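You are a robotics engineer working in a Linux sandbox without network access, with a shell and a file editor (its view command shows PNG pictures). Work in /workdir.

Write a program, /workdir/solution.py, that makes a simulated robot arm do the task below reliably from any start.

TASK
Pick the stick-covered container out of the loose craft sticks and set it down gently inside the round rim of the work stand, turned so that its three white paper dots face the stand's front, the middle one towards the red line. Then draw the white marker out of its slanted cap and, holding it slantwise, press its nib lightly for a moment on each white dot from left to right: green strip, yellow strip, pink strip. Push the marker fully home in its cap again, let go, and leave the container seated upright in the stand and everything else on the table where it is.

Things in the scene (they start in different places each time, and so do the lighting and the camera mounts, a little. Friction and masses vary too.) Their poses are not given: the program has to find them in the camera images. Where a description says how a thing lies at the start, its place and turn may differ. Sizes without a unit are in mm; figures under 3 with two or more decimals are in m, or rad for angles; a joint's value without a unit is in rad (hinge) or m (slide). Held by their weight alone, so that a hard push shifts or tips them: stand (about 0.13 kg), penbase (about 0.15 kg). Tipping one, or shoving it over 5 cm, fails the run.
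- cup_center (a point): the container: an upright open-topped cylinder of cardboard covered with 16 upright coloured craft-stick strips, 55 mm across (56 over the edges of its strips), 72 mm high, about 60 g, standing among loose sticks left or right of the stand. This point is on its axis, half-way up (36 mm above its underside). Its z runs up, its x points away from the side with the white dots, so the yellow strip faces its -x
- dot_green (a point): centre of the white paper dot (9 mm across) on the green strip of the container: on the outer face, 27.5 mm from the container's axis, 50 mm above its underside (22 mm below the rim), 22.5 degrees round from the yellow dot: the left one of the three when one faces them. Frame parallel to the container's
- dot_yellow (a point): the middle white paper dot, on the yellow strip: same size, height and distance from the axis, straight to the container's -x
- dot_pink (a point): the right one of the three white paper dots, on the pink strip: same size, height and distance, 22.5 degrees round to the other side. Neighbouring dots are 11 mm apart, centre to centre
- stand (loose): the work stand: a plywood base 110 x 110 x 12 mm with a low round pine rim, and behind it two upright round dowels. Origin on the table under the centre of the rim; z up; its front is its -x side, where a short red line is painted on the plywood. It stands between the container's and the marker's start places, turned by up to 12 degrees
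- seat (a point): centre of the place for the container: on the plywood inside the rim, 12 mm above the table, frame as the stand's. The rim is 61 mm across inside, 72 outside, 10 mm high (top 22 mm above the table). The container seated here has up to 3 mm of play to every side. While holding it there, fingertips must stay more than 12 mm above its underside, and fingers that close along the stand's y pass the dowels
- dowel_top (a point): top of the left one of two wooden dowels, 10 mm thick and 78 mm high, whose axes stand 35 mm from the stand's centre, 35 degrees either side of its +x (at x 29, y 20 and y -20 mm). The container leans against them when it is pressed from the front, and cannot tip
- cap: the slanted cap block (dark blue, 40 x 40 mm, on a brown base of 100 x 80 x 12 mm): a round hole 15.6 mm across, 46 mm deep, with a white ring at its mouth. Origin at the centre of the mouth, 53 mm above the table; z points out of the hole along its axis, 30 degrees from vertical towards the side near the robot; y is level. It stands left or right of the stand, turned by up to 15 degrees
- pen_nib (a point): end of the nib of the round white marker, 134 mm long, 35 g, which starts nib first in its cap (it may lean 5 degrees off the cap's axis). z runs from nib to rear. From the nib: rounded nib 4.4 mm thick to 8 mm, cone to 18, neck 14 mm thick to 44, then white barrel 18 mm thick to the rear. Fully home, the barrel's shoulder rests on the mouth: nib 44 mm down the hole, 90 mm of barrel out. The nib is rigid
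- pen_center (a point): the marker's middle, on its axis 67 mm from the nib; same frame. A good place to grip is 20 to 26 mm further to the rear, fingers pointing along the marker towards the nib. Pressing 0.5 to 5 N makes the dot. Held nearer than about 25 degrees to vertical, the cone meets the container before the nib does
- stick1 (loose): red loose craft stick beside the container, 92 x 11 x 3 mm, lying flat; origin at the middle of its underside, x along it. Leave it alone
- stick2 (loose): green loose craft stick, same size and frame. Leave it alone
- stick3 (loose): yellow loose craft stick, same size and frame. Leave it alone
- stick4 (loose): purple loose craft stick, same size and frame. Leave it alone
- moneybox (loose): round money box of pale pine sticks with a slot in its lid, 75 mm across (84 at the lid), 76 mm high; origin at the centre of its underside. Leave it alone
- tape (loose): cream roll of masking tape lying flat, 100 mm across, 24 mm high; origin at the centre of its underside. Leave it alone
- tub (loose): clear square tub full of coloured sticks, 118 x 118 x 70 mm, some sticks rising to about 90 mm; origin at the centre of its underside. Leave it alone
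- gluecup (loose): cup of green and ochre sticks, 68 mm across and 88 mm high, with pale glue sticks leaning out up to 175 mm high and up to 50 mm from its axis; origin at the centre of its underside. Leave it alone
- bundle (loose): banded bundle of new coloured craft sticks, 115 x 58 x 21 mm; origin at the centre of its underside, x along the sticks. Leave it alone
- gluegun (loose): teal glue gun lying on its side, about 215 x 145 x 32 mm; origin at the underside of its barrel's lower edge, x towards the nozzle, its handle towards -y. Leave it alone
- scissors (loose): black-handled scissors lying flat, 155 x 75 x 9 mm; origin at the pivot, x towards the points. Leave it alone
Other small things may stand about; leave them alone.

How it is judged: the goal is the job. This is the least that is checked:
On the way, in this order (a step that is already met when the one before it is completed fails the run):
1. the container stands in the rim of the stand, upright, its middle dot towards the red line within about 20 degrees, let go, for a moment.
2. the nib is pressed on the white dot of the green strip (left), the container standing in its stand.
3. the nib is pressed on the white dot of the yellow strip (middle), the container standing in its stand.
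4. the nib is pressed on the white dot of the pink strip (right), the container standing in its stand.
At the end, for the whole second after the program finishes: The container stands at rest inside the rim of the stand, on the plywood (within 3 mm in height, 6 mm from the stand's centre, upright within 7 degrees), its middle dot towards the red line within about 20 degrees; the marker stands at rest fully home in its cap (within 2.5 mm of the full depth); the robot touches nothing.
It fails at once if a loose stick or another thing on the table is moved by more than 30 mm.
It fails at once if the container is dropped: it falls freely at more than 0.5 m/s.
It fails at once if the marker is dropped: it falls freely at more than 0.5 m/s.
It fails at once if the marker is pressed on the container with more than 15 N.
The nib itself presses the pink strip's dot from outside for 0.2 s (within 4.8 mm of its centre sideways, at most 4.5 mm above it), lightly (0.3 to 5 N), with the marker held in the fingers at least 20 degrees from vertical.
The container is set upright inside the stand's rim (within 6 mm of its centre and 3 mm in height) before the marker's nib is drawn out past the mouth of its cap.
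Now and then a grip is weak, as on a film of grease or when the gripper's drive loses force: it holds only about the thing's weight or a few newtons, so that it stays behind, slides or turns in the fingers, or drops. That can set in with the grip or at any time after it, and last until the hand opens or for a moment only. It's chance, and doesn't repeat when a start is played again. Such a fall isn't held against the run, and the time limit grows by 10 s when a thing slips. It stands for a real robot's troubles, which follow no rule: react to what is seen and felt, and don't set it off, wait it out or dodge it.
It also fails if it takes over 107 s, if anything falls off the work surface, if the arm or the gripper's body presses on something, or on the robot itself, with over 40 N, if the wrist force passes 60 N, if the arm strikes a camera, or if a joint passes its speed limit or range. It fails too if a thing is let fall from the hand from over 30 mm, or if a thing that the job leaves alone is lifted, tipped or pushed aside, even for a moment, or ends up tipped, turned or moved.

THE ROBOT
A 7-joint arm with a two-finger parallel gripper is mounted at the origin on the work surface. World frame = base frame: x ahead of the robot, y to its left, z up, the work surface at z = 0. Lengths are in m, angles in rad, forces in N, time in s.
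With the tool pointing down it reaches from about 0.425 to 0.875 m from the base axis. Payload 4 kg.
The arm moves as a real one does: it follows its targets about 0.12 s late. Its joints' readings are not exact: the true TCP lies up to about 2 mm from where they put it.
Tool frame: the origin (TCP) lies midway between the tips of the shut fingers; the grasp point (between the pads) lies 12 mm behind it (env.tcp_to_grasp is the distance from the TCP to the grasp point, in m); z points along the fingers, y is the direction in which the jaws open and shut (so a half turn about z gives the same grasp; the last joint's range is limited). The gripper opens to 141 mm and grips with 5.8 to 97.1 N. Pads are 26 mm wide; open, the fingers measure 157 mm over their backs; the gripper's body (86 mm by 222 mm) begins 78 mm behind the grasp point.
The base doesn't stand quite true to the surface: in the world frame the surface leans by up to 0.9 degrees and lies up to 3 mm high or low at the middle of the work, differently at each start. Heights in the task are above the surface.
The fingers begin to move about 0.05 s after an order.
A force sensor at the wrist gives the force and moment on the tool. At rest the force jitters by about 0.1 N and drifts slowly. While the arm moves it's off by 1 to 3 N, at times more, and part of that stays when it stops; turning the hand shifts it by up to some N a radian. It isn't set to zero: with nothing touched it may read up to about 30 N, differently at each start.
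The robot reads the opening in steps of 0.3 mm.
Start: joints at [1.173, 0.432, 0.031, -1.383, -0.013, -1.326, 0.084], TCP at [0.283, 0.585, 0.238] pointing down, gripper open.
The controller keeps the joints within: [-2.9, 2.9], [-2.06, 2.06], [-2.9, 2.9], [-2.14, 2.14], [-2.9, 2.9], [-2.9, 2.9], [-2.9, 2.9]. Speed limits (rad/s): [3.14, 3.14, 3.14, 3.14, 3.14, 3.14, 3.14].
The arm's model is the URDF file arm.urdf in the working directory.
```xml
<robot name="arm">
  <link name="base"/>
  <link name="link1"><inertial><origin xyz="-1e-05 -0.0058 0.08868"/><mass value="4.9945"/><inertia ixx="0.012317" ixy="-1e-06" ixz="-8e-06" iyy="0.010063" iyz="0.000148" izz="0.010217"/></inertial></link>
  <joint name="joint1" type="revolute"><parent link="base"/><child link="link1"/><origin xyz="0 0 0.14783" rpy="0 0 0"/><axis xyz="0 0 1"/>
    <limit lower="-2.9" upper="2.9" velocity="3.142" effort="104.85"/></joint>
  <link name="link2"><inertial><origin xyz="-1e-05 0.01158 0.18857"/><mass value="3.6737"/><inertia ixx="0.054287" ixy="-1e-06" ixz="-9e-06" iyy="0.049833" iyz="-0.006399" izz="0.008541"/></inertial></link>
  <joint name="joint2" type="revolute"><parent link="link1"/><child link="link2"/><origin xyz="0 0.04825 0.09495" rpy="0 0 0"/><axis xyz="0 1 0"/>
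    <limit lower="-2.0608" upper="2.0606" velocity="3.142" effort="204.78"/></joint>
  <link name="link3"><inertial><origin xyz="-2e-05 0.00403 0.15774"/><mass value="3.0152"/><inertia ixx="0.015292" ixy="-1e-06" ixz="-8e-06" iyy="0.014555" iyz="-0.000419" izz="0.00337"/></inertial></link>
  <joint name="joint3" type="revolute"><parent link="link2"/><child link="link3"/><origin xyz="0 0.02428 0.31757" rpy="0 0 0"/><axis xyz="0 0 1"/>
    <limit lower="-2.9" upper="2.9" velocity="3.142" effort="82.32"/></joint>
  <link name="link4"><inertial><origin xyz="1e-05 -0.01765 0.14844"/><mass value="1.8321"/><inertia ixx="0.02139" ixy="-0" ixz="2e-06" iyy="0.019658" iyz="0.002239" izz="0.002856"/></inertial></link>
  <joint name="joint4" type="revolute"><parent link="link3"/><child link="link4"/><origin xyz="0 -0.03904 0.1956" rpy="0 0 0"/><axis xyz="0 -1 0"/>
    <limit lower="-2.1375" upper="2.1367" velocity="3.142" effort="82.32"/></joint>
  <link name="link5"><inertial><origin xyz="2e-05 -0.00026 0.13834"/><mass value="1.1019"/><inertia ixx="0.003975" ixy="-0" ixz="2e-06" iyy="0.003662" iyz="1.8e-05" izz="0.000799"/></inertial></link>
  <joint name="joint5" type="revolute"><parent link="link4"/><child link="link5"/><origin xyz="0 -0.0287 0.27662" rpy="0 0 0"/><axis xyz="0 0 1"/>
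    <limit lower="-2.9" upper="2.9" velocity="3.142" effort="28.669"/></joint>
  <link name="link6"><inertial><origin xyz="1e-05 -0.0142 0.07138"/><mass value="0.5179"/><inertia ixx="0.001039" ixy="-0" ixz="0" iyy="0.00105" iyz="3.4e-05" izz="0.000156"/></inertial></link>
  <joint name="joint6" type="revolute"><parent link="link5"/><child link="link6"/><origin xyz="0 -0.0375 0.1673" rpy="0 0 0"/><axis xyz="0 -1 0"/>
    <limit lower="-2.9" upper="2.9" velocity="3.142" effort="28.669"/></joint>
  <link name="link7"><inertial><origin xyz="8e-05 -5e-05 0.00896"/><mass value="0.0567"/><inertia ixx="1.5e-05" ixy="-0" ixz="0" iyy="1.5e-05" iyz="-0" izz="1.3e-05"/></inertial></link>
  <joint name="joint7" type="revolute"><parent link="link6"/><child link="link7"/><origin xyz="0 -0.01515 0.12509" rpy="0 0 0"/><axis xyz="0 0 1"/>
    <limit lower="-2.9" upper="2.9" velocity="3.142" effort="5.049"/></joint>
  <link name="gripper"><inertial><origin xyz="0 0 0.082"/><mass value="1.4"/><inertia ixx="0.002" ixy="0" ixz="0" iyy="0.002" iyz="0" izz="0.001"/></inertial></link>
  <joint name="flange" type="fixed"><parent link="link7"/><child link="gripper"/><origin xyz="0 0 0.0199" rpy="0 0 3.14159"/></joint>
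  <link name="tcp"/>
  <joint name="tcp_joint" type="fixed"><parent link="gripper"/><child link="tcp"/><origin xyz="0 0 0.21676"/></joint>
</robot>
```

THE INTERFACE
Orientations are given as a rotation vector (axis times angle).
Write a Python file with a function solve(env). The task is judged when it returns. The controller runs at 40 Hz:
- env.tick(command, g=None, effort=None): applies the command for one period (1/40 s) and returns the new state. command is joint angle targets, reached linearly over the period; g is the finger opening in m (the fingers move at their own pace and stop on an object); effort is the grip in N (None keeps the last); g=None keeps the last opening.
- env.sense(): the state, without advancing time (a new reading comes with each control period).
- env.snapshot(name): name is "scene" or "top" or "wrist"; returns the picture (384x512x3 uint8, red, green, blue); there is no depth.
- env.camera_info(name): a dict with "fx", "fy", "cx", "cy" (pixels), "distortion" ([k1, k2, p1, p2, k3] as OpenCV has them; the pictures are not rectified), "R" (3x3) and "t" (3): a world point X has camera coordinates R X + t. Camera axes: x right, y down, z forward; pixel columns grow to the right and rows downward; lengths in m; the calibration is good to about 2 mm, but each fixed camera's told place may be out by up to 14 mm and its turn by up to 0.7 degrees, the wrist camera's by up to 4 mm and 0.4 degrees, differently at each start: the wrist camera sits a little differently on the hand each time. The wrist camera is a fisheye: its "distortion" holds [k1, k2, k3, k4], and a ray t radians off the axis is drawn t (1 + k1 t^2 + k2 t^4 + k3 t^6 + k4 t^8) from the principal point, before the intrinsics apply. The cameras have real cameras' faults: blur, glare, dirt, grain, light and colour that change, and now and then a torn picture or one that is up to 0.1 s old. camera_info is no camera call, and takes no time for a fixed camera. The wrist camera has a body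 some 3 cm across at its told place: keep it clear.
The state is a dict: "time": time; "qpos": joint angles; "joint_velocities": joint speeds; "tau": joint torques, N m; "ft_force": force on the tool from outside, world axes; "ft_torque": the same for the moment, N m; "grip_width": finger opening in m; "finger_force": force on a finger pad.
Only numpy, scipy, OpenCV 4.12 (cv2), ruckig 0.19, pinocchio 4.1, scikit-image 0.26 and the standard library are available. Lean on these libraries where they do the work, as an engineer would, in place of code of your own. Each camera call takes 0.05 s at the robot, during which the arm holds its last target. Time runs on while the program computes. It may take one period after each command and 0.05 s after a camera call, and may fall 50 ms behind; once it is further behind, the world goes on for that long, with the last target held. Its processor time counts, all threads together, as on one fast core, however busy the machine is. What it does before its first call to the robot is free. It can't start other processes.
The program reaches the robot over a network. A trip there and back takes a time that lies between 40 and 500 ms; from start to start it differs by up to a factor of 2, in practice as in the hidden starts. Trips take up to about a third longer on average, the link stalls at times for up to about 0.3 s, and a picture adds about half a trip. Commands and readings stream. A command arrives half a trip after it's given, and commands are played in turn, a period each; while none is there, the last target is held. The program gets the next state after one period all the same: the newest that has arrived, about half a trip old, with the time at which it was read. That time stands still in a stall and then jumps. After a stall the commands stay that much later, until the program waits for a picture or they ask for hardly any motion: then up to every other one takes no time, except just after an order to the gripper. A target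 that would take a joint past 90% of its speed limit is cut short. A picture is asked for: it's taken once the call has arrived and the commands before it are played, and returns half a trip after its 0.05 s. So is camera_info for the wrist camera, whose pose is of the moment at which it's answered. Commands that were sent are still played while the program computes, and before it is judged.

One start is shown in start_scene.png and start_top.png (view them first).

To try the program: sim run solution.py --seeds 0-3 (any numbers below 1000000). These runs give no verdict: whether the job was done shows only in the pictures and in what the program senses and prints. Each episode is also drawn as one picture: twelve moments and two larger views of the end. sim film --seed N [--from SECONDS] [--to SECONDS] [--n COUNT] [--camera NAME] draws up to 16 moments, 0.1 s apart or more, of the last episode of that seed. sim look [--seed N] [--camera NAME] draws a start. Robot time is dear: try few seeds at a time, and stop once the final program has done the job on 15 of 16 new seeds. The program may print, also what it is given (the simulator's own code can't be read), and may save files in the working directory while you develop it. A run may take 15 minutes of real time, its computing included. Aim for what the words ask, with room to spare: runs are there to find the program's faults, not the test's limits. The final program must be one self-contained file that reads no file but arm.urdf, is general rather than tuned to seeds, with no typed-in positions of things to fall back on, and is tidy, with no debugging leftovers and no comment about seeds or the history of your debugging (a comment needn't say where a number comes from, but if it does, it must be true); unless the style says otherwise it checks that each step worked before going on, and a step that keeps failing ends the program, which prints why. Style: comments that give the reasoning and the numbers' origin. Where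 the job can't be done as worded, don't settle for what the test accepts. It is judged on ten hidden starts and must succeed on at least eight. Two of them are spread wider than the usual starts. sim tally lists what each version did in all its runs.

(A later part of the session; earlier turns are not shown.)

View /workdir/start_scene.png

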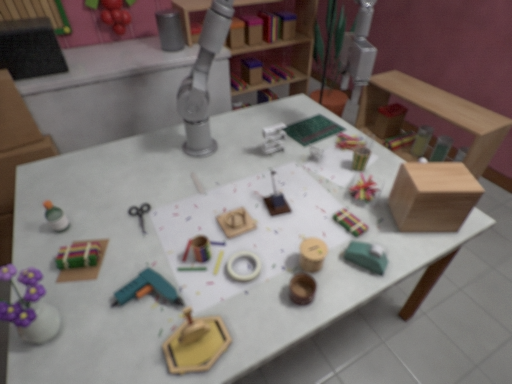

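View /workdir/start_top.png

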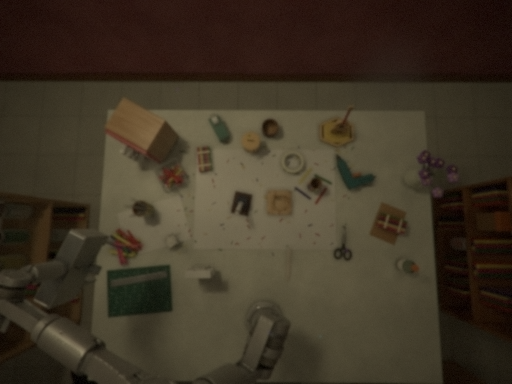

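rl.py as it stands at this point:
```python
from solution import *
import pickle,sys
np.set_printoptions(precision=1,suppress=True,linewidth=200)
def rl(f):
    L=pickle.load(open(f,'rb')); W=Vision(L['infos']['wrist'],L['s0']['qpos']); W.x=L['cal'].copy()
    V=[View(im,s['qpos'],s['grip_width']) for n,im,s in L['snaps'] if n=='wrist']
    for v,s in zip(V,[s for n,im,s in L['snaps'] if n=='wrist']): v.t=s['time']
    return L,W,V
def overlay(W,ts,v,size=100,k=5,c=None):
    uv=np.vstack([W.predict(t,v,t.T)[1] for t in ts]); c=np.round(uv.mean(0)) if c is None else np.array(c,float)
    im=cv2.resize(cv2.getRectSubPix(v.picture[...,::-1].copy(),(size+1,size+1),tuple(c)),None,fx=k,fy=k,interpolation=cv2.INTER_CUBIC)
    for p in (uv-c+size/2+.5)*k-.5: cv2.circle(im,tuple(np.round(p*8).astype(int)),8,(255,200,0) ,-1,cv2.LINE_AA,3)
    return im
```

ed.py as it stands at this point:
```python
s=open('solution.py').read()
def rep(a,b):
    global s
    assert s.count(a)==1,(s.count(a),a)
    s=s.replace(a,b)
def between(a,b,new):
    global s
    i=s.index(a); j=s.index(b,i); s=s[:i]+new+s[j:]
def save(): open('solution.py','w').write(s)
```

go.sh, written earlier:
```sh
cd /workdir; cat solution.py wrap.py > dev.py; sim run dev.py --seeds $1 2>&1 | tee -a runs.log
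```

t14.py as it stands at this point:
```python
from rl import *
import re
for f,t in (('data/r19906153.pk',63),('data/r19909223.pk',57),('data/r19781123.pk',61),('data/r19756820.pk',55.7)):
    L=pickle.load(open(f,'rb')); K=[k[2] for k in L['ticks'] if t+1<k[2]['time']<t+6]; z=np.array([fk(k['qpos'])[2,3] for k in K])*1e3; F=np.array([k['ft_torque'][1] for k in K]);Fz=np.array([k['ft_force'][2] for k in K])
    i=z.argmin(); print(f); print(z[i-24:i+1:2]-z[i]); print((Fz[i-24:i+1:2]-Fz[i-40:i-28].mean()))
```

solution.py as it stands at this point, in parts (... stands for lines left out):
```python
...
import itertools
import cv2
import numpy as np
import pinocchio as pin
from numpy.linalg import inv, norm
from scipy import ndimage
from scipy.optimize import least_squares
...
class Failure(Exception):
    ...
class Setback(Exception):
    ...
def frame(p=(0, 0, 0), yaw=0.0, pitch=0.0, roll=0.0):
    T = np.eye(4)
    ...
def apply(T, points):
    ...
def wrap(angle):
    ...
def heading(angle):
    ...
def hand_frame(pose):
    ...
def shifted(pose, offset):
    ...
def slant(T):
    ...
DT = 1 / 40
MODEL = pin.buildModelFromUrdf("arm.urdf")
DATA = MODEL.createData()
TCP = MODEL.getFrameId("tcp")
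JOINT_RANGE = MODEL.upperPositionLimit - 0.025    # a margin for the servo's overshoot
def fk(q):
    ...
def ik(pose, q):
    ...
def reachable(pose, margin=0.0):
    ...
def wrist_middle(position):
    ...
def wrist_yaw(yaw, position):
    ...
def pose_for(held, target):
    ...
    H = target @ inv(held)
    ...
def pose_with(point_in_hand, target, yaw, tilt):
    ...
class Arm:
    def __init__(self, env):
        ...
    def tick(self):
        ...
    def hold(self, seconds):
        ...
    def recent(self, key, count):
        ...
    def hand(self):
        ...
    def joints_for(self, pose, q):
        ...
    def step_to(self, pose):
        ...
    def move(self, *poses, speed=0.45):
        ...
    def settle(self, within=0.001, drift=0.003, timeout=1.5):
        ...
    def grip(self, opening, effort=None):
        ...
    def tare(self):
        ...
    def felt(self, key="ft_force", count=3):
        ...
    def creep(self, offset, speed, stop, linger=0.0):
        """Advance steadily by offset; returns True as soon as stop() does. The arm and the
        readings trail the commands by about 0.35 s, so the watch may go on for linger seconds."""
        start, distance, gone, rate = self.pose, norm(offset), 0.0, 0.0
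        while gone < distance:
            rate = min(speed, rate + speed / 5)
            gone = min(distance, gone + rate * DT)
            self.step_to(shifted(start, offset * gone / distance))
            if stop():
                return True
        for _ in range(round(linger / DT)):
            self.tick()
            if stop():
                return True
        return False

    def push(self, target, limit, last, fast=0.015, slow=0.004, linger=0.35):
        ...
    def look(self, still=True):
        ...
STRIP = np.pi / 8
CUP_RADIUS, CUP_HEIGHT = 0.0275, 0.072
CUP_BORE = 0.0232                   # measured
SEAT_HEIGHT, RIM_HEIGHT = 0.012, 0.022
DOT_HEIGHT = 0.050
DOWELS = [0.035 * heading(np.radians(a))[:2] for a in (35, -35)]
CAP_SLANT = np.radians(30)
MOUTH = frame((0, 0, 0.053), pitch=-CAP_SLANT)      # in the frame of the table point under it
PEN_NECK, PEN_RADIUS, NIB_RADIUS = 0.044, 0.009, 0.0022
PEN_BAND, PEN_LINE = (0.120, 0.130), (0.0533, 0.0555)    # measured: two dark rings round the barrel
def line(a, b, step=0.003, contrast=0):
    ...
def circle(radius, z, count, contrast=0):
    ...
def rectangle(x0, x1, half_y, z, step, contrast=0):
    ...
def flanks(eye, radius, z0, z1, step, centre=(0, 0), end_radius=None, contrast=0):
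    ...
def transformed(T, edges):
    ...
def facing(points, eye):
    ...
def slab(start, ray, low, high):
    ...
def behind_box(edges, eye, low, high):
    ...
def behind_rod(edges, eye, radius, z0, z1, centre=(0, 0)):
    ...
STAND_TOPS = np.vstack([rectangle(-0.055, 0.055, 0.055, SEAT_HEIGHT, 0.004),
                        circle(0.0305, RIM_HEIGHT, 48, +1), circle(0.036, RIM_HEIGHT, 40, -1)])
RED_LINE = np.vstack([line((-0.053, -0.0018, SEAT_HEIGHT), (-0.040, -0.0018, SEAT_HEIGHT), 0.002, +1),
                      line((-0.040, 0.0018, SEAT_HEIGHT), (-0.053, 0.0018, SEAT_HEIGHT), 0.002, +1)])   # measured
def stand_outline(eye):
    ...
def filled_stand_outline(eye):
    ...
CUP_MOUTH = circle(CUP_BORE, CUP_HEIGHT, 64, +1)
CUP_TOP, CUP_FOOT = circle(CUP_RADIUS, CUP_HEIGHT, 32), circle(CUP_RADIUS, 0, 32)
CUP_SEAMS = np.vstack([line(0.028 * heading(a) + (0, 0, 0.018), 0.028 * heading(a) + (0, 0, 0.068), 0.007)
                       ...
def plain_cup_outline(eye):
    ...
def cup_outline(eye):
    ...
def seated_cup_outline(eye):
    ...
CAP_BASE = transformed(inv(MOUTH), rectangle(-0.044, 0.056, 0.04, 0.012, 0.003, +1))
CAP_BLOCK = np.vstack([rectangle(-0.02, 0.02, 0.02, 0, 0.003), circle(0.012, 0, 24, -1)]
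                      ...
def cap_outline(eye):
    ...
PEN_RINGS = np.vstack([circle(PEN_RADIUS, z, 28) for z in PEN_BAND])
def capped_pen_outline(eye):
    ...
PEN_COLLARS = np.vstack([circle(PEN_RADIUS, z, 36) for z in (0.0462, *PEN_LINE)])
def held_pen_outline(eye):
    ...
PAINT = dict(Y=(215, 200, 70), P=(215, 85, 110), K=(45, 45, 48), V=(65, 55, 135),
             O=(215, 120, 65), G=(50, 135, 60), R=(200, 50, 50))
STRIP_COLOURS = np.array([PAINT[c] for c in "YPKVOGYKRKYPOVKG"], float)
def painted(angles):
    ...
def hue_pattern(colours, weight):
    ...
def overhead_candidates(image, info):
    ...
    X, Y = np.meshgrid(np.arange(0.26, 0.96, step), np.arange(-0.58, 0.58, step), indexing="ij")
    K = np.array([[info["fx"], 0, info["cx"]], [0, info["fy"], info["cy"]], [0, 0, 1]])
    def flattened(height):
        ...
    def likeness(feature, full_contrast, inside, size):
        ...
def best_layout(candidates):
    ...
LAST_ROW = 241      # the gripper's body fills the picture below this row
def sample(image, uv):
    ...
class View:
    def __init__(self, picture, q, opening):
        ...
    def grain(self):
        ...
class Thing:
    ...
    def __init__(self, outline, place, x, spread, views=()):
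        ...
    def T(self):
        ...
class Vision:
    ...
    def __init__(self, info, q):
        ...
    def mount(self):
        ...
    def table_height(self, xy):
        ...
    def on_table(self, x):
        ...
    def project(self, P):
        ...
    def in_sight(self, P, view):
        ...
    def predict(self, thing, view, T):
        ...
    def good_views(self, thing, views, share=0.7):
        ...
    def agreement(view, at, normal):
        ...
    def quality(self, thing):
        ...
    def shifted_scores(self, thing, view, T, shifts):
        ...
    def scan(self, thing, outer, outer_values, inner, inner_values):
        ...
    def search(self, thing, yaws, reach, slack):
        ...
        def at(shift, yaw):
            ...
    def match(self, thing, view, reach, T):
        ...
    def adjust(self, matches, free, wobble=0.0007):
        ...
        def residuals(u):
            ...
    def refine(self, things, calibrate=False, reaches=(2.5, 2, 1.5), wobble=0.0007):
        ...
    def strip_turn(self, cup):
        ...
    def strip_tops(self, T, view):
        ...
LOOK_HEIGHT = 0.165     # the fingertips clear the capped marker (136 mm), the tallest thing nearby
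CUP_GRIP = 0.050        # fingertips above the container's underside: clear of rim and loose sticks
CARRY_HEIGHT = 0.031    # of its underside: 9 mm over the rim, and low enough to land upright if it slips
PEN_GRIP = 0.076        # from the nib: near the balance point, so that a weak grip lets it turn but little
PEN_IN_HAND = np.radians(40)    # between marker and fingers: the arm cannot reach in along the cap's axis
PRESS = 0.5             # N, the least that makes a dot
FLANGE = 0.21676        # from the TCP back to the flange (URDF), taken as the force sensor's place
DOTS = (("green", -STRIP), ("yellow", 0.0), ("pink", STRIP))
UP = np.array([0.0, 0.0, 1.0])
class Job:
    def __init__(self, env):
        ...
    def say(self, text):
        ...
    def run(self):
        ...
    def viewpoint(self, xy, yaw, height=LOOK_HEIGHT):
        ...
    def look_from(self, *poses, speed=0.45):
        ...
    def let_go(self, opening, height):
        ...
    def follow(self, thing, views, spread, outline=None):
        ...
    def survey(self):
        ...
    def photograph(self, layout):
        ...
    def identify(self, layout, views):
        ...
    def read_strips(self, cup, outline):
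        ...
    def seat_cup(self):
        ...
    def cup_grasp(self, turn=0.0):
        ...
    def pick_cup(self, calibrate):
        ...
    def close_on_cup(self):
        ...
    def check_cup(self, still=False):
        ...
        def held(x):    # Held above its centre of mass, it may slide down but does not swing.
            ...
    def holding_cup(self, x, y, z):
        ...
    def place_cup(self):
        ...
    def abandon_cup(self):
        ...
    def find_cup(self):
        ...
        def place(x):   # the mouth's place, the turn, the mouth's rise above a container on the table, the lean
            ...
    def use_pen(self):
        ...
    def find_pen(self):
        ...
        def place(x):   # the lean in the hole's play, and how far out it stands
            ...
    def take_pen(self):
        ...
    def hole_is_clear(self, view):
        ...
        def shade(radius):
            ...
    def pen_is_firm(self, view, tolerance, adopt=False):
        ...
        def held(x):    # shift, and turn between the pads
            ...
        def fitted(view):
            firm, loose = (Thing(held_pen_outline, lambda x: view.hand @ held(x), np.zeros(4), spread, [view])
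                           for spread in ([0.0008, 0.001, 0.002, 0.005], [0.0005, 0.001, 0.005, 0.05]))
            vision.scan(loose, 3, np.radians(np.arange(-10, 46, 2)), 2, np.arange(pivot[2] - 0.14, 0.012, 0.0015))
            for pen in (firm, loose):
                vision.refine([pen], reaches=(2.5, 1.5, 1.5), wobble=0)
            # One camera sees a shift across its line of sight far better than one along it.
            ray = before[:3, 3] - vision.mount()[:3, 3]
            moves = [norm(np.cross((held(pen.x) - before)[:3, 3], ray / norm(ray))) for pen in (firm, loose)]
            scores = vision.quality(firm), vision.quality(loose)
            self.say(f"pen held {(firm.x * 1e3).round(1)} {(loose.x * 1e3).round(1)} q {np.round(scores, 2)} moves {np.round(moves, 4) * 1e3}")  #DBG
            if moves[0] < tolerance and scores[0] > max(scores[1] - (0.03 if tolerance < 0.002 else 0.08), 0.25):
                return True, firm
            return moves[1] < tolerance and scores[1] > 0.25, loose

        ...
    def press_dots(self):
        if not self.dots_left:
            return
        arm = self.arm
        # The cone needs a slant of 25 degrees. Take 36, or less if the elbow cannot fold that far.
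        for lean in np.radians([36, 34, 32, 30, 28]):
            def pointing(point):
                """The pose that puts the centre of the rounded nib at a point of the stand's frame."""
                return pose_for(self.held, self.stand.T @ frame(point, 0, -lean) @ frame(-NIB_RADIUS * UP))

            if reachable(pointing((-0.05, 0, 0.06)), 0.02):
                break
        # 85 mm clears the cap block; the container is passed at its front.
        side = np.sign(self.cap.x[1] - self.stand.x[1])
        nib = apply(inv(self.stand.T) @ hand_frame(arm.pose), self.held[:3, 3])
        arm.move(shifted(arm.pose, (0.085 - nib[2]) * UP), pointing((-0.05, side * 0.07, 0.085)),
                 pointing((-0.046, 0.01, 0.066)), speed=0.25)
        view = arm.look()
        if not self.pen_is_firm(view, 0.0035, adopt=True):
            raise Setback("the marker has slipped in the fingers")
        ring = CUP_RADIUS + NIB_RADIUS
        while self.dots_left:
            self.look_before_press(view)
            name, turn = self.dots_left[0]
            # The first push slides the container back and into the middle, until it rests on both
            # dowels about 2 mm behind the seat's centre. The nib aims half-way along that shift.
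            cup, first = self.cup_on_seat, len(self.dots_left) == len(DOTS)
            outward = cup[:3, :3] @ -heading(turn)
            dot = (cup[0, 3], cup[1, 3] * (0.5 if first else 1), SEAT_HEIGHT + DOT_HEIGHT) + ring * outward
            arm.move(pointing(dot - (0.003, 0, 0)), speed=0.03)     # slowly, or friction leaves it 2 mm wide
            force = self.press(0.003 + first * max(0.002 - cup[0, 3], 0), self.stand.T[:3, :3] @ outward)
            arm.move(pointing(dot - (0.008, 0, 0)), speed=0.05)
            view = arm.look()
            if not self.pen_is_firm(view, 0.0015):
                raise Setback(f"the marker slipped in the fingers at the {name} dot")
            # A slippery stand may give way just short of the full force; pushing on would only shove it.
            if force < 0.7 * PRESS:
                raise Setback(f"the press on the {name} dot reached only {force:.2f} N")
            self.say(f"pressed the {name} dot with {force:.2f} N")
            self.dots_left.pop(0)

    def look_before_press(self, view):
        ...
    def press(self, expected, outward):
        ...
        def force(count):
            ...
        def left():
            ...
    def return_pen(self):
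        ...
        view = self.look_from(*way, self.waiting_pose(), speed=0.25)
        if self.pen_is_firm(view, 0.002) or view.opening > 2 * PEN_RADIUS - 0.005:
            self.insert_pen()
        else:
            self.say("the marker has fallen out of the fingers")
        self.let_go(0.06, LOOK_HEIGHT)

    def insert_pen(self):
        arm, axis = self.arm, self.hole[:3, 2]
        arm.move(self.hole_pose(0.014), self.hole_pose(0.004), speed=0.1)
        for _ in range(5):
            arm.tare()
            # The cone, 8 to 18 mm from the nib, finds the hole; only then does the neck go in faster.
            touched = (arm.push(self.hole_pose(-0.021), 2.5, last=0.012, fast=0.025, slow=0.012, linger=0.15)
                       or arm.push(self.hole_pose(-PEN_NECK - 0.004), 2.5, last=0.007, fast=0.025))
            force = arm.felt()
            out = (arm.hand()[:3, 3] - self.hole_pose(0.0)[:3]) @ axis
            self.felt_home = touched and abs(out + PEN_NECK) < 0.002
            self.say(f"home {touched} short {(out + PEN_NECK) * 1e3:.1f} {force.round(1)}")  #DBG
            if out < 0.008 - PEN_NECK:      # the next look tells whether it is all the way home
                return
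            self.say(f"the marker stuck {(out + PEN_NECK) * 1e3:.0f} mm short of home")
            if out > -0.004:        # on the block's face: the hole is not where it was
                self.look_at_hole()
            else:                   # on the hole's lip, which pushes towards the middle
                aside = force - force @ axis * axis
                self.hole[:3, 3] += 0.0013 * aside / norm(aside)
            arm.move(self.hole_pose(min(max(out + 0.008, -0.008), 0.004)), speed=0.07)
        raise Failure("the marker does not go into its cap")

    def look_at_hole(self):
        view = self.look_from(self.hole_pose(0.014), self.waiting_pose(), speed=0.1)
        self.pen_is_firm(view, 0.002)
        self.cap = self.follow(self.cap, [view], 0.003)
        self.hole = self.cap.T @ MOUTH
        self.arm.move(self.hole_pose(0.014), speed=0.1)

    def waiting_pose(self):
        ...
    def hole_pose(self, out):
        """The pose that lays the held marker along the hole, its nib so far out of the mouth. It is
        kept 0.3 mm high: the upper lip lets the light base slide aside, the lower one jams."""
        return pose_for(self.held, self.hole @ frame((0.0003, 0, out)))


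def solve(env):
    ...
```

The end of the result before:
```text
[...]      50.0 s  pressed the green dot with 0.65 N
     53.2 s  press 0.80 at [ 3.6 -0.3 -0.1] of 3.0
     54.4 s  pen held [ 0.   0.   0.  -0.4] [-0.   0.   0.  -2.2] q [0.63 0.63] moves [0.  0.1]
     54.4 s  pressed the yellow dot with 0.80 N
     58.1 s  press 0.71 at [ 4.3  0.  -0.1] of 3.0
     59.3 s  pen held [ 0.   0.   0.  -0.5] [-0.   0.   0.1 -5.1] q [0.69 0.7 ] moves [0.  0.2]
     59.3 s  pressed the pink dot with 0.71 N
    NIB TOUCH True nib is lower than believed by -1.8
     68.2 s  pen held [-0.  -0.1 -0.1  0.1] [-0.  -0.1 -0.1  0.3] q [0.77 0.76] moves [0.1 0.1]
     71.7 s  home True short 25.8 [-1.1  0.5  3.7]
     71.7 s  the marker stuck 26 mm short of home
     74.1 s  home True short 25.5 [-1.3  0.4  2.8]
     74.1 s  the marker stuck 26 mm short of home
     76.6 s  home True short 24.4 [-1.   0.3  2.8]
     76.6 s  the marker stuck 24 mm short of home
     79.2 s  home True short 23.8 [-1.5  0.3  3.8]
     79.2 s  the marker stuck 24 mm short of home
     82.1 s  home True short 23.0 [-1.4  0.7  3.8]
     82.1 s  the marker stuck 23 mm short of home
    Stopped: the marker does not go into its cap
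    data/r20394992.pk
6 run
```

```bash
cd /workdir; cat > t15.py <<'E'
from rl import *
import glob,re
rows=[]
for f in ['data/r20394992.pk','data/r20219329.pk','data/r20213908.pk','data/r19781123.pk','data/r20212451.pk','data/r20239481.pk','data/r19822847.pk','data/r19906153.pk','data/r20393744.pk']:
    L=pickle.load(open(f,'rb')); ts=[float(x) for x in re.findall(r'([\d.]+) s  home',L['out'])]; t0=ts[0]-(4.2 if 'stuck' not in L['out'] else 2); t1=min(ts[-1]+.4,t0+11)
    K=[k[2] for k in L['ticks'] if t0<k[2]['time']<t1]; t=np.array([k['time'] for k in K]); a=L['cap'][2]; Rm=(frame(yaw=a)@MOUTH)[:3,:3]
    Q=np.array([k['ft_torque'] for k in K]); Q=(Q-Q[:10].mean(0))@frame(yaw=a)[:3,:3]/.26; F=np.array([k['ft_force'] for k in K]); F=(F-F[:10].mean(0))@frame(yaw=a)[:3,:3]
    P=np.array([fk(k['qpos'])[:3,3] for k in K]); g=[k[2] for k in L['ticks'] if k[2]['grip_width']<.019][3]; P=(P-fk(g['qpos'])[:3,3])@Rm*1e3
    im=np.full((330,620,3),255,np.uint8); X=(t-t0)*55+10
    for y in range(-2,5): cv2.line(im,(0,220-y*45),(620,220-y*45),(200,200,200) if y else (0,0,0))
    for Y,c in ((-Q[:,1],(0,0,255)),(Q[:,0],(0,160,0)),(F[:,2],(255,0,0)),(P[:,0],(255,0,255)),(P[:,1],(0,200,200)),(P[:,2]/10,(90,90,90))): cv2.polylines(im,[np.c_[X,220-45*Y].astype(np.int32)],False,c,1,cv2.LINE_AA)
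    cv2.putText(im,f,(10,15),0,.5,0); rows.append(im)
cv2.imwrite('m2.png',np.vstack([np.hstack(rows[k:k+3]) for k in (0,3,6)]))
E
python3 t15.py; sim film --seed 14 --from 70.8 --to 76.5 --n 12 --camera wrist
```

View /workdir/m2.png

```text
picture: /workdir/pics/part_0_14.png
```

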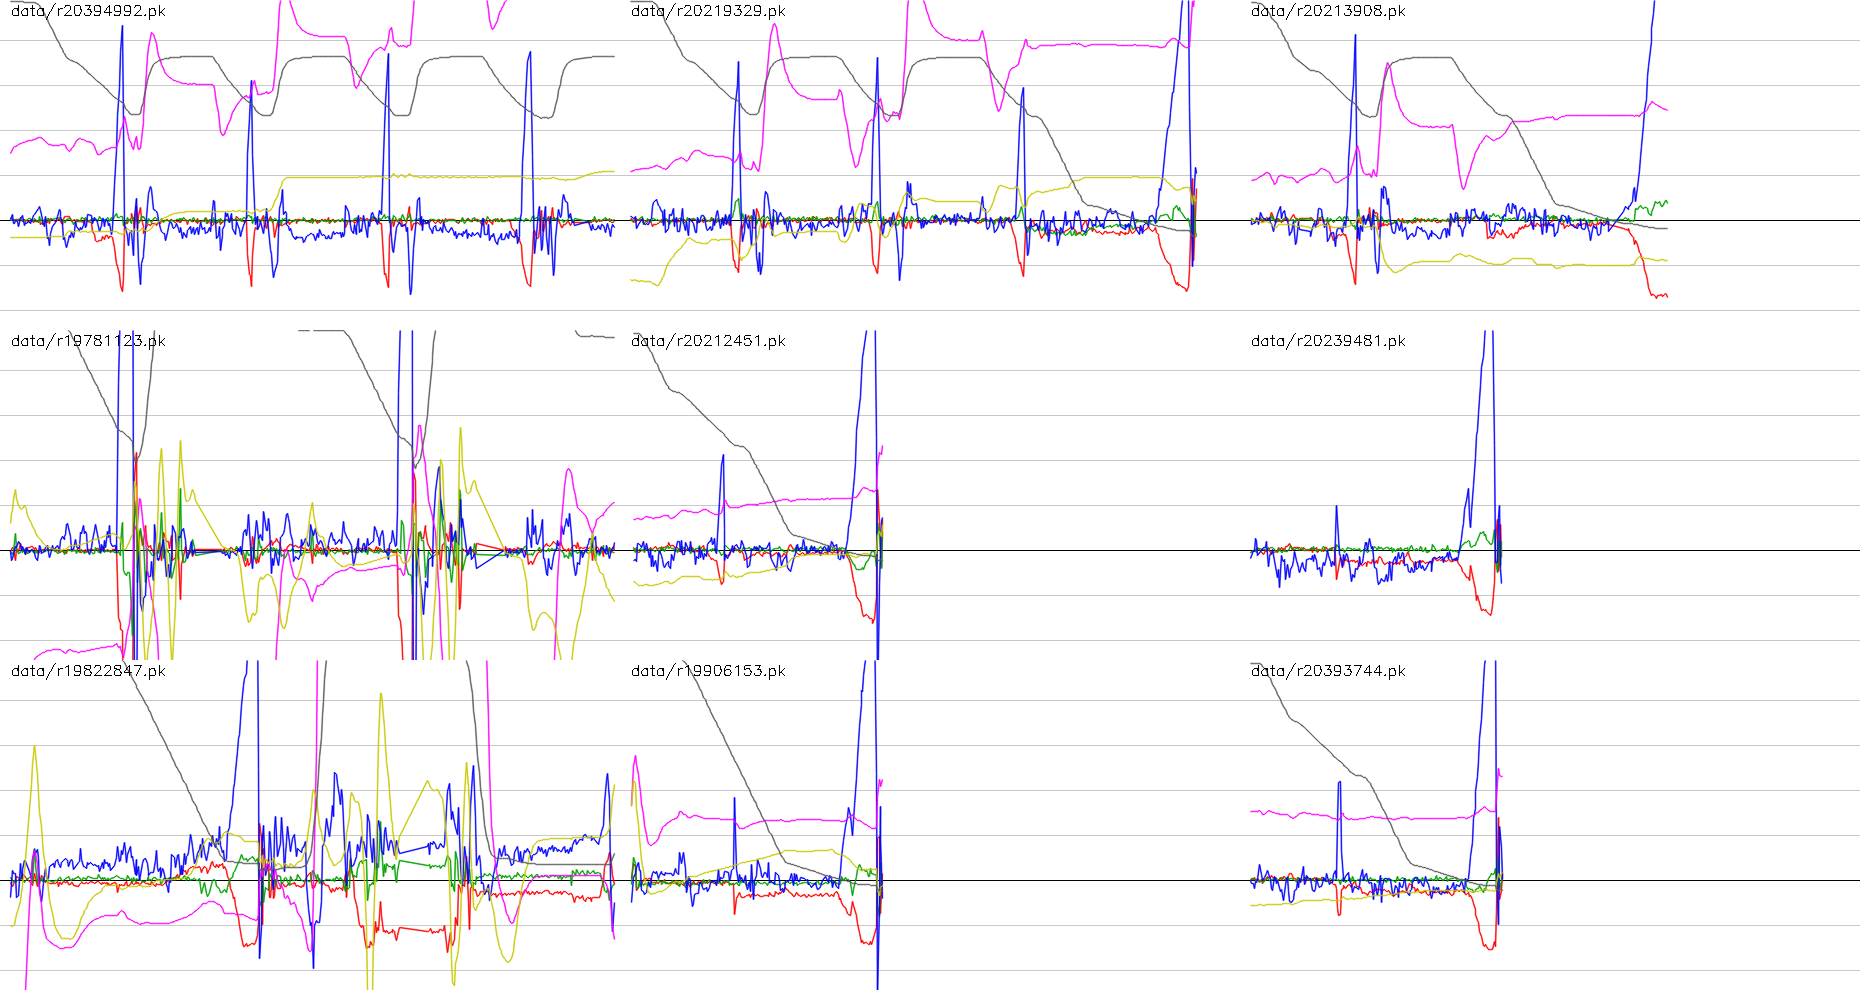

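```bash
cd /workdir; python3 - <<'E'
from ed import *
between("    def insert_pen","    def look_at_hole",'''    def insert_pen(self):
        """The neck has 0.8 mm of play and may catch on the hole's lip where the cone ends, 18 mm
        from the nib. On the upper lip it frees itself at 3 to 5 N, as the light base slides back.
        On the lower lip it jams, so a retry first aims higher."""
        arm, axis = self.arm, self.hole[:3, 2]
        arm.move(self.hole_pose(0.014), self.hole_pose(0.004), speed=0.1)
        for higher in (0.0013, 0.0, 0.0013, -0.003, 0.0):
            arm.tare()
            touched = (arm.push(self.hole_pose(-0.009), 2.5, last=0.001, fast=0.025, slow=0.014, linger=0)
                       or arm.push(self.hole_pose(-0.027), 6, last=0.018, slow=0.014, linger=0)
                       or arm.push(self.hole_pose(-PEN_NECK - 0.004), 2.5, last=0.007, fast=0.025))
            sideways = arm.felt("ft_torque") @ heading(self.cap.x[2]) / FLANGE
            out = (arm.hand()[:3, 3] - self.hole_pose(0.0)[:3]) @ axis
            self.felt_home = touched and abs(out + PEN_NECK) < 0.0025
            self.say(f"home {touched} short {(out + PEN_NECK) * 1e3:.1f} {arm.felt().round(1)} {sideways:.2f}")  #DBG
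            if out < 0.008 - PEN_NECK:      # the next look tells whether it is all the way home
                return
            self.say(f"the marker stuck {(out + PEN_NECK) * 1e3:.0f} mm short of home")
            if out > -0.012:        # before the cone was in: the hole is not where it was
                self.look_at_hole()
            else:                   # a lip at the side pushes towards the middle, 1 mm for each newton
                self.hole = self.hole @ frame((higher, np.clip(0.001 * sideways, -0.001, 0.001), 0))
            arm.move(self.hole_pose(0.004), speed=0.07)
        raise Failure("the marker does not go into its cap")

''')
between('''        """The pose that lays the held marker along''',"def solve",'''        """The pose that lays the held marker along the hole, its nib so far out of the mouth.
        Going in, the hand rides about 0.7 mm higher than its readings say (measured from catches)."""
        return pose_for(self.held, self.hole @ frame((-0.0007, 0, out)))


''')
rep("(0.03 if tolerance < 0.002 else 0.08), 0.25)","(0.08 if adopt or moves[0] < 0.0005 else 0.03), 0.25)")
rep("self.pen_is_firm(view, 0.0035, adopt=True)","self.pen_is_firm(view, 0.0045, adopt=True)")
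rep("SEAT_HEIGHT + DOT_HEIGHT) + ring","SEAT_HEIGHT + DOT_HEIGHT - 0.0005) + ring")
# a creep that follows another one keeps its speed
rep("start, distance, gone, rate = self.pose, norm(offset), 0.0, 0.0","start, distance, gone = self.pose, norm(offset), 0.0")
rep("""            rate = min(speed, rate + speed / 5)
            gone = min(distance, gone + rate * DT)
""","""            gone = min(distance, gone + speed * DT)
""")
save()
E
sh go.sh 6,12,14,15,16,17 | grep -v -e "views" -e " strips" -e "drawn" -e "s  held" -e "stand \[" -e "cal \[" -e "pen held" -e " press "
```

```text
seed 6: ran (77.92 s, 1.87 s of it while the program computed)
  peaks (forces smoothed over 0.04 s; joint_speed as a share of its limit): {'wrist_N': 7.33, 'joint_speed': 0.71}
  printed:
     15.1 s  found cap at [ 0.606 -0.248] turned 10 deg, stand at [0.519 0.008] turned -3 deg, cup at [0.663 0.225] turned 118 deg
     27.5 s  stand moved [0.3 0.2 0.5 0.1] q 0.46
     31.2 s  touch True gap 0.8
     36.2 s  seated q 0.65
     36.2 s  container [1.1 1.1 0.5] mm from the seat, turned 0 deg, leaning 0 deg
     40.2 s  cap [ 6.068e-01 -2.483e-01  1.708e-01  2.000e-04] q 0.55 pen [-21.3   0.5  -0. ] q 0.42 [-25.8   4.1  -0.7] q 0.43
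     45.6 s  hole 44 ring 231 241
     54.3 s  pressed the green dot with 0.64 N
     58.9 s  pressed the yellow dot with 0.63 N
     63.3 s  pressed the pink dot with 0.63 N
     72.9 s  home True short -0.4 [-0.8  0.2  3.1] 0.32
     76.4 s  cap [ 6.066e-01 -2.478e-01  1.743e-01  1.000e-04] q 0.59 pen [-25.4 -13.1  -0. ] q 0.58 [-25.1 -15.6  -0.1] q 0.58
     76.4 s  the marker is home
     76.4 s  done
    data/r20825794.pk
seed 12: ran (83.3 s, 4.39 s of it while the program computed)
  peaks (forces smoothed over 0.04 s; joint_speed as a share of its limit): {'wrist_N': 6.94, 'joint_speed': 0.72}
  printed:
     12.2 s  found cap at [0.625 0.228] turned 1 deg, stand at [0.63  0.045] turned -7 deg, cup at [ 0.593 -0.2  ] turned 147 deg
     21.3 s  the container has slipped out of the fingers
     26.8 s  seated q 0.07
     26.8 s  container [  -6.1 -246.4  -11. ] mm from the seat, turned 154 deg, leaning 1 deg
     38.7 s  stand moved [ 0.4 -0.7 -2.3 -0.2] q 0.52
     41.5 s  touch True gap 1.5
     46.0 s  seated q 0.67
     46.0 s  container [-2.3  0.8  0.6] mm from the seat, turned 0 deg, leaning 1 deg
     49.4 s  cap [6.254e-01 2.289e-01 2.580e-02 4.000e-04] q 0.61 pen [-18.    5.3  -0. ] q 0.61 [-24.7   1.1  -0.7] q 0.62
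     53.8 s  hole 3 ring 221 239
     61.7 s  pressed the green dot with 0.62 N
     65.9 s  pressed the yellow dot with 0.69 N
     70.3 s  pressed the pink dot with 0.62 N
     78.9 s  home True short -0.6 [-1.3 -0.5  2.9] -0.34
     81.8 s  cap [0.6255 0.2299 0.0234 0.    ] q 0.66 pen [-8.7 -2.2 -0. ] q 0.59 [-25.   -1.5  -2. ] q 0.63
     81.8 s  the marker is home
     81.8 s  done
    data/r20860914.pk
seed 14: ran (96.26 s, 2.55 s of it while the program computed)
  peaks (forces smoothed over 0.04 s; joint_speed as a share of its limit): {'wrist_N': 7.35, 'joint_speed': 0.71}
  printed:
     13.9 s  found cap at [ 0.647 -0.189] turned -13 deg, stand at [ 0.497 -0.005] turned 8 deg, cup at [0.542 0.183] turned -16 deg
      1.000e-01  0.000e+00  7.400e+00 -1.134e+02 -2.050e+01] q [0.64, 0.57, 0.69]
     24.1 s  stand moved [ 0.5 -0.4  0.9 -0.1] q 0.50
     27.9 s  touch True gap -0.3
     33.2 s  seated q 0.65
     33.2 s  container [-1.1  0.9 -0. ] mm from the seat, turned -0 deg, leaning 0 deg
     36.6 s  cap [ 0.6468 -0.1899 -0.2197  0.0015] q 0.64 pen [-35.6  -3.6  -0. ] q 0.52 [-32.8   0.3  -0.8] q 0.54
     41.3 s  hole 36 ring 208 224
     52.0 s  the marker slipped in the fingers at the green dot
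     60.1 s  home True short 1.9 [-1.2  0.3  2.3] 0.16
     63.1 s  cap [ 0.6463 -0.1898 -0.2229  0.0014] q 0.69 pen [-61.1  -1.9   0. ] q 0.64 [-25.  -10.4   4.5] q 0.66
     67.7 s  hole 35 ring 179 215
     74.7 s  pressed the green dot with 0.61 N
     78.9 s  pressed the yellow dot with 0.62 N
     83.6 s  pressed the pink dot with 0.67 N
     91.4 s  home True short 3.8 [-1.  -0.   3.4] -0.26
     94.8 s  cap [ 0.6457 -0.1894 -0.2235  0.0012] q 0.68 pen [-32.2  -8.5   0. ] q 0.66 [-25.  -13.1   1. ] q 0.66
     94.8 s  the marker is home
     94.8 s  done
    data/r20867523.pk
seed 15: ran (72.93 s, 2.19 s of it while the program computed)
  peaks (forces smoothed over 0.04 s; joint_speed as a share of its limit): {'wrist_N': 7.09, 'joint_speed': 0.72}
  printed:
     14.1 s  found cap at [ 0.5   -0.243] turned 10 deg, stand at [ 0.675 -0.015] turned -10 deg, cup at [0.633 0.225] turned 1 deg
     24.6 s  stand moved [ 0.1 -0.9 -3.  -0. ] q 0.49
     28.1 s  touch True gap -0.6
     33.0 s  seated q 0.56
     33.0 s  container [-1.1  2.6  0.3] mm from the seat, turned -0 deg, leaning 0 deg
     36.9 s  cap [ 0.5005 -0.2429  0.1727  0.0009] q 0.61 pen [-26.2  -4.2  -0. ] q 0.52 [-28.5  -2.6  -0.9] q 0.56
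     41.5 s  hole 21 ring 212 226
     49.6 s  pressed the green dot with 0.59 N
     54.2 s  pressed the yellow dot with 0.58 N
     58.8 s  pressed the pink dot with 0.58 N
     68.2 s  home True short -0.8 [-0.9 -0.1  2.9] 0.06
     71.4 s  cap [ 0.4999 -0.2419  0.1746  0.001 ] q 0.69 pen [-26.1  -6.5   0. ] q 0.65 [-25.1  -6.2   0.1] q 0.65
     71.4 s  the marker is home
     71.4 s  done
    data/r20821402.pk
seed 16: ran (76.43 s, 2.07 s of it while the program computed)
  peaks (forces smoothed over 0.04 s; joint_speed as a share of its limit): {'wrist_N': 7.29, 'joint_speed': 0.72}
  printed:
     14.4 s  found cap at [ 0.581 -0.097] turned -11 deg, stand at [0.516 0.078] turned -8 deg, cup at [0.655 0.259] turned 122 deg
     26.8 s  stand moved [ 0.2 -0.5 -0.5 -0.1] q 0.53
     30.5 s  touch True gap 0.7
     35.3 s  seated q 0.62
     35.3 s  container [-0.5  1.2  0.9] mm from the seat, turned 1 deg, leaning 0 deg
     38.5 s  cap [ 0.581  -0.0966 -0.1902  0.0008] q 0.60 pen [-29.8  -5.8  -0. ] q 0.42 [-27.4  -6.3   0. ] q 0.42
     43.8 s  hole 27 ring 206 219
     53.1 s  pressed the green dot with 0.49 N
     58.7 s  pressed the yellow dot with 0.52 N
     63.4 s  pressed the pink dot with 0.52 N
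     71.8 s  home True short -0.7 [-0.9  0.1  2.9] -0.04
     74.9 s  cap [ 0.5814 -0.0961 -0.1946  0.0008] q 0.69 pen [-25.2 -10.6   0. ] q 0.65 [-25.1 -10.6  -0. ] q 0.65
     74.9 s  the marker is home
     74.9 s  done
    data/r20983574.pk
seed 17: ran (72.13 s, 1.97 s of it while the program computed)
  peaks (forces smoothed over 0.04 s; joint_speed as a share of its limit): {'wrist_N': 5.7, 'joint_speed': 0.73}
  printed:
     13.8 s  found cap at [ 0.61  -0.289] turned 3 deg, stand at [0.634 0.023] turned -3 deg, cup at [0.467 0.199] turned 116 deg
     25.0 s  stand moved [ 0.8 -0.8 -2.8 -0.1] q 0.48
     27.6 s  touch True gap 2.2
     32.3 s  seated q 0.66
     32.3 s  container [-0.3 -0.5  0.6] mm from the seat, turned -0 deg, leaning 0 deg
     35.8 s  cap [ 0.6105 -0.2896  0.0553  0.0008] q 0.62 pen [-31.1  -2.   -0. ] q 0.56 [-28.3  -1.9  -0.3] q 0.57
     40.2 s  hole 11 ring 110 189
     49.2 s  pressed the green dot with 0.66 N
     53.7 s  pressed the yellow dot with 0.61 N
     58.6 s  pressed the pink dot with 0.59 N
     67.6 s  home True short -0.1 [-1.2 -0.1  2.8] 0.26
     70.6 s  cap [ 0.6106 -0.2899  0.05    0.0007] q 0.67 pen [-26.2  -5.5   0. ] q 0.61 [-24.9  -8.7   0.2] q 0.63
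     70.6 s  the marker is home
     70.6 s  done
    data/r20980939.pk
6 run
```

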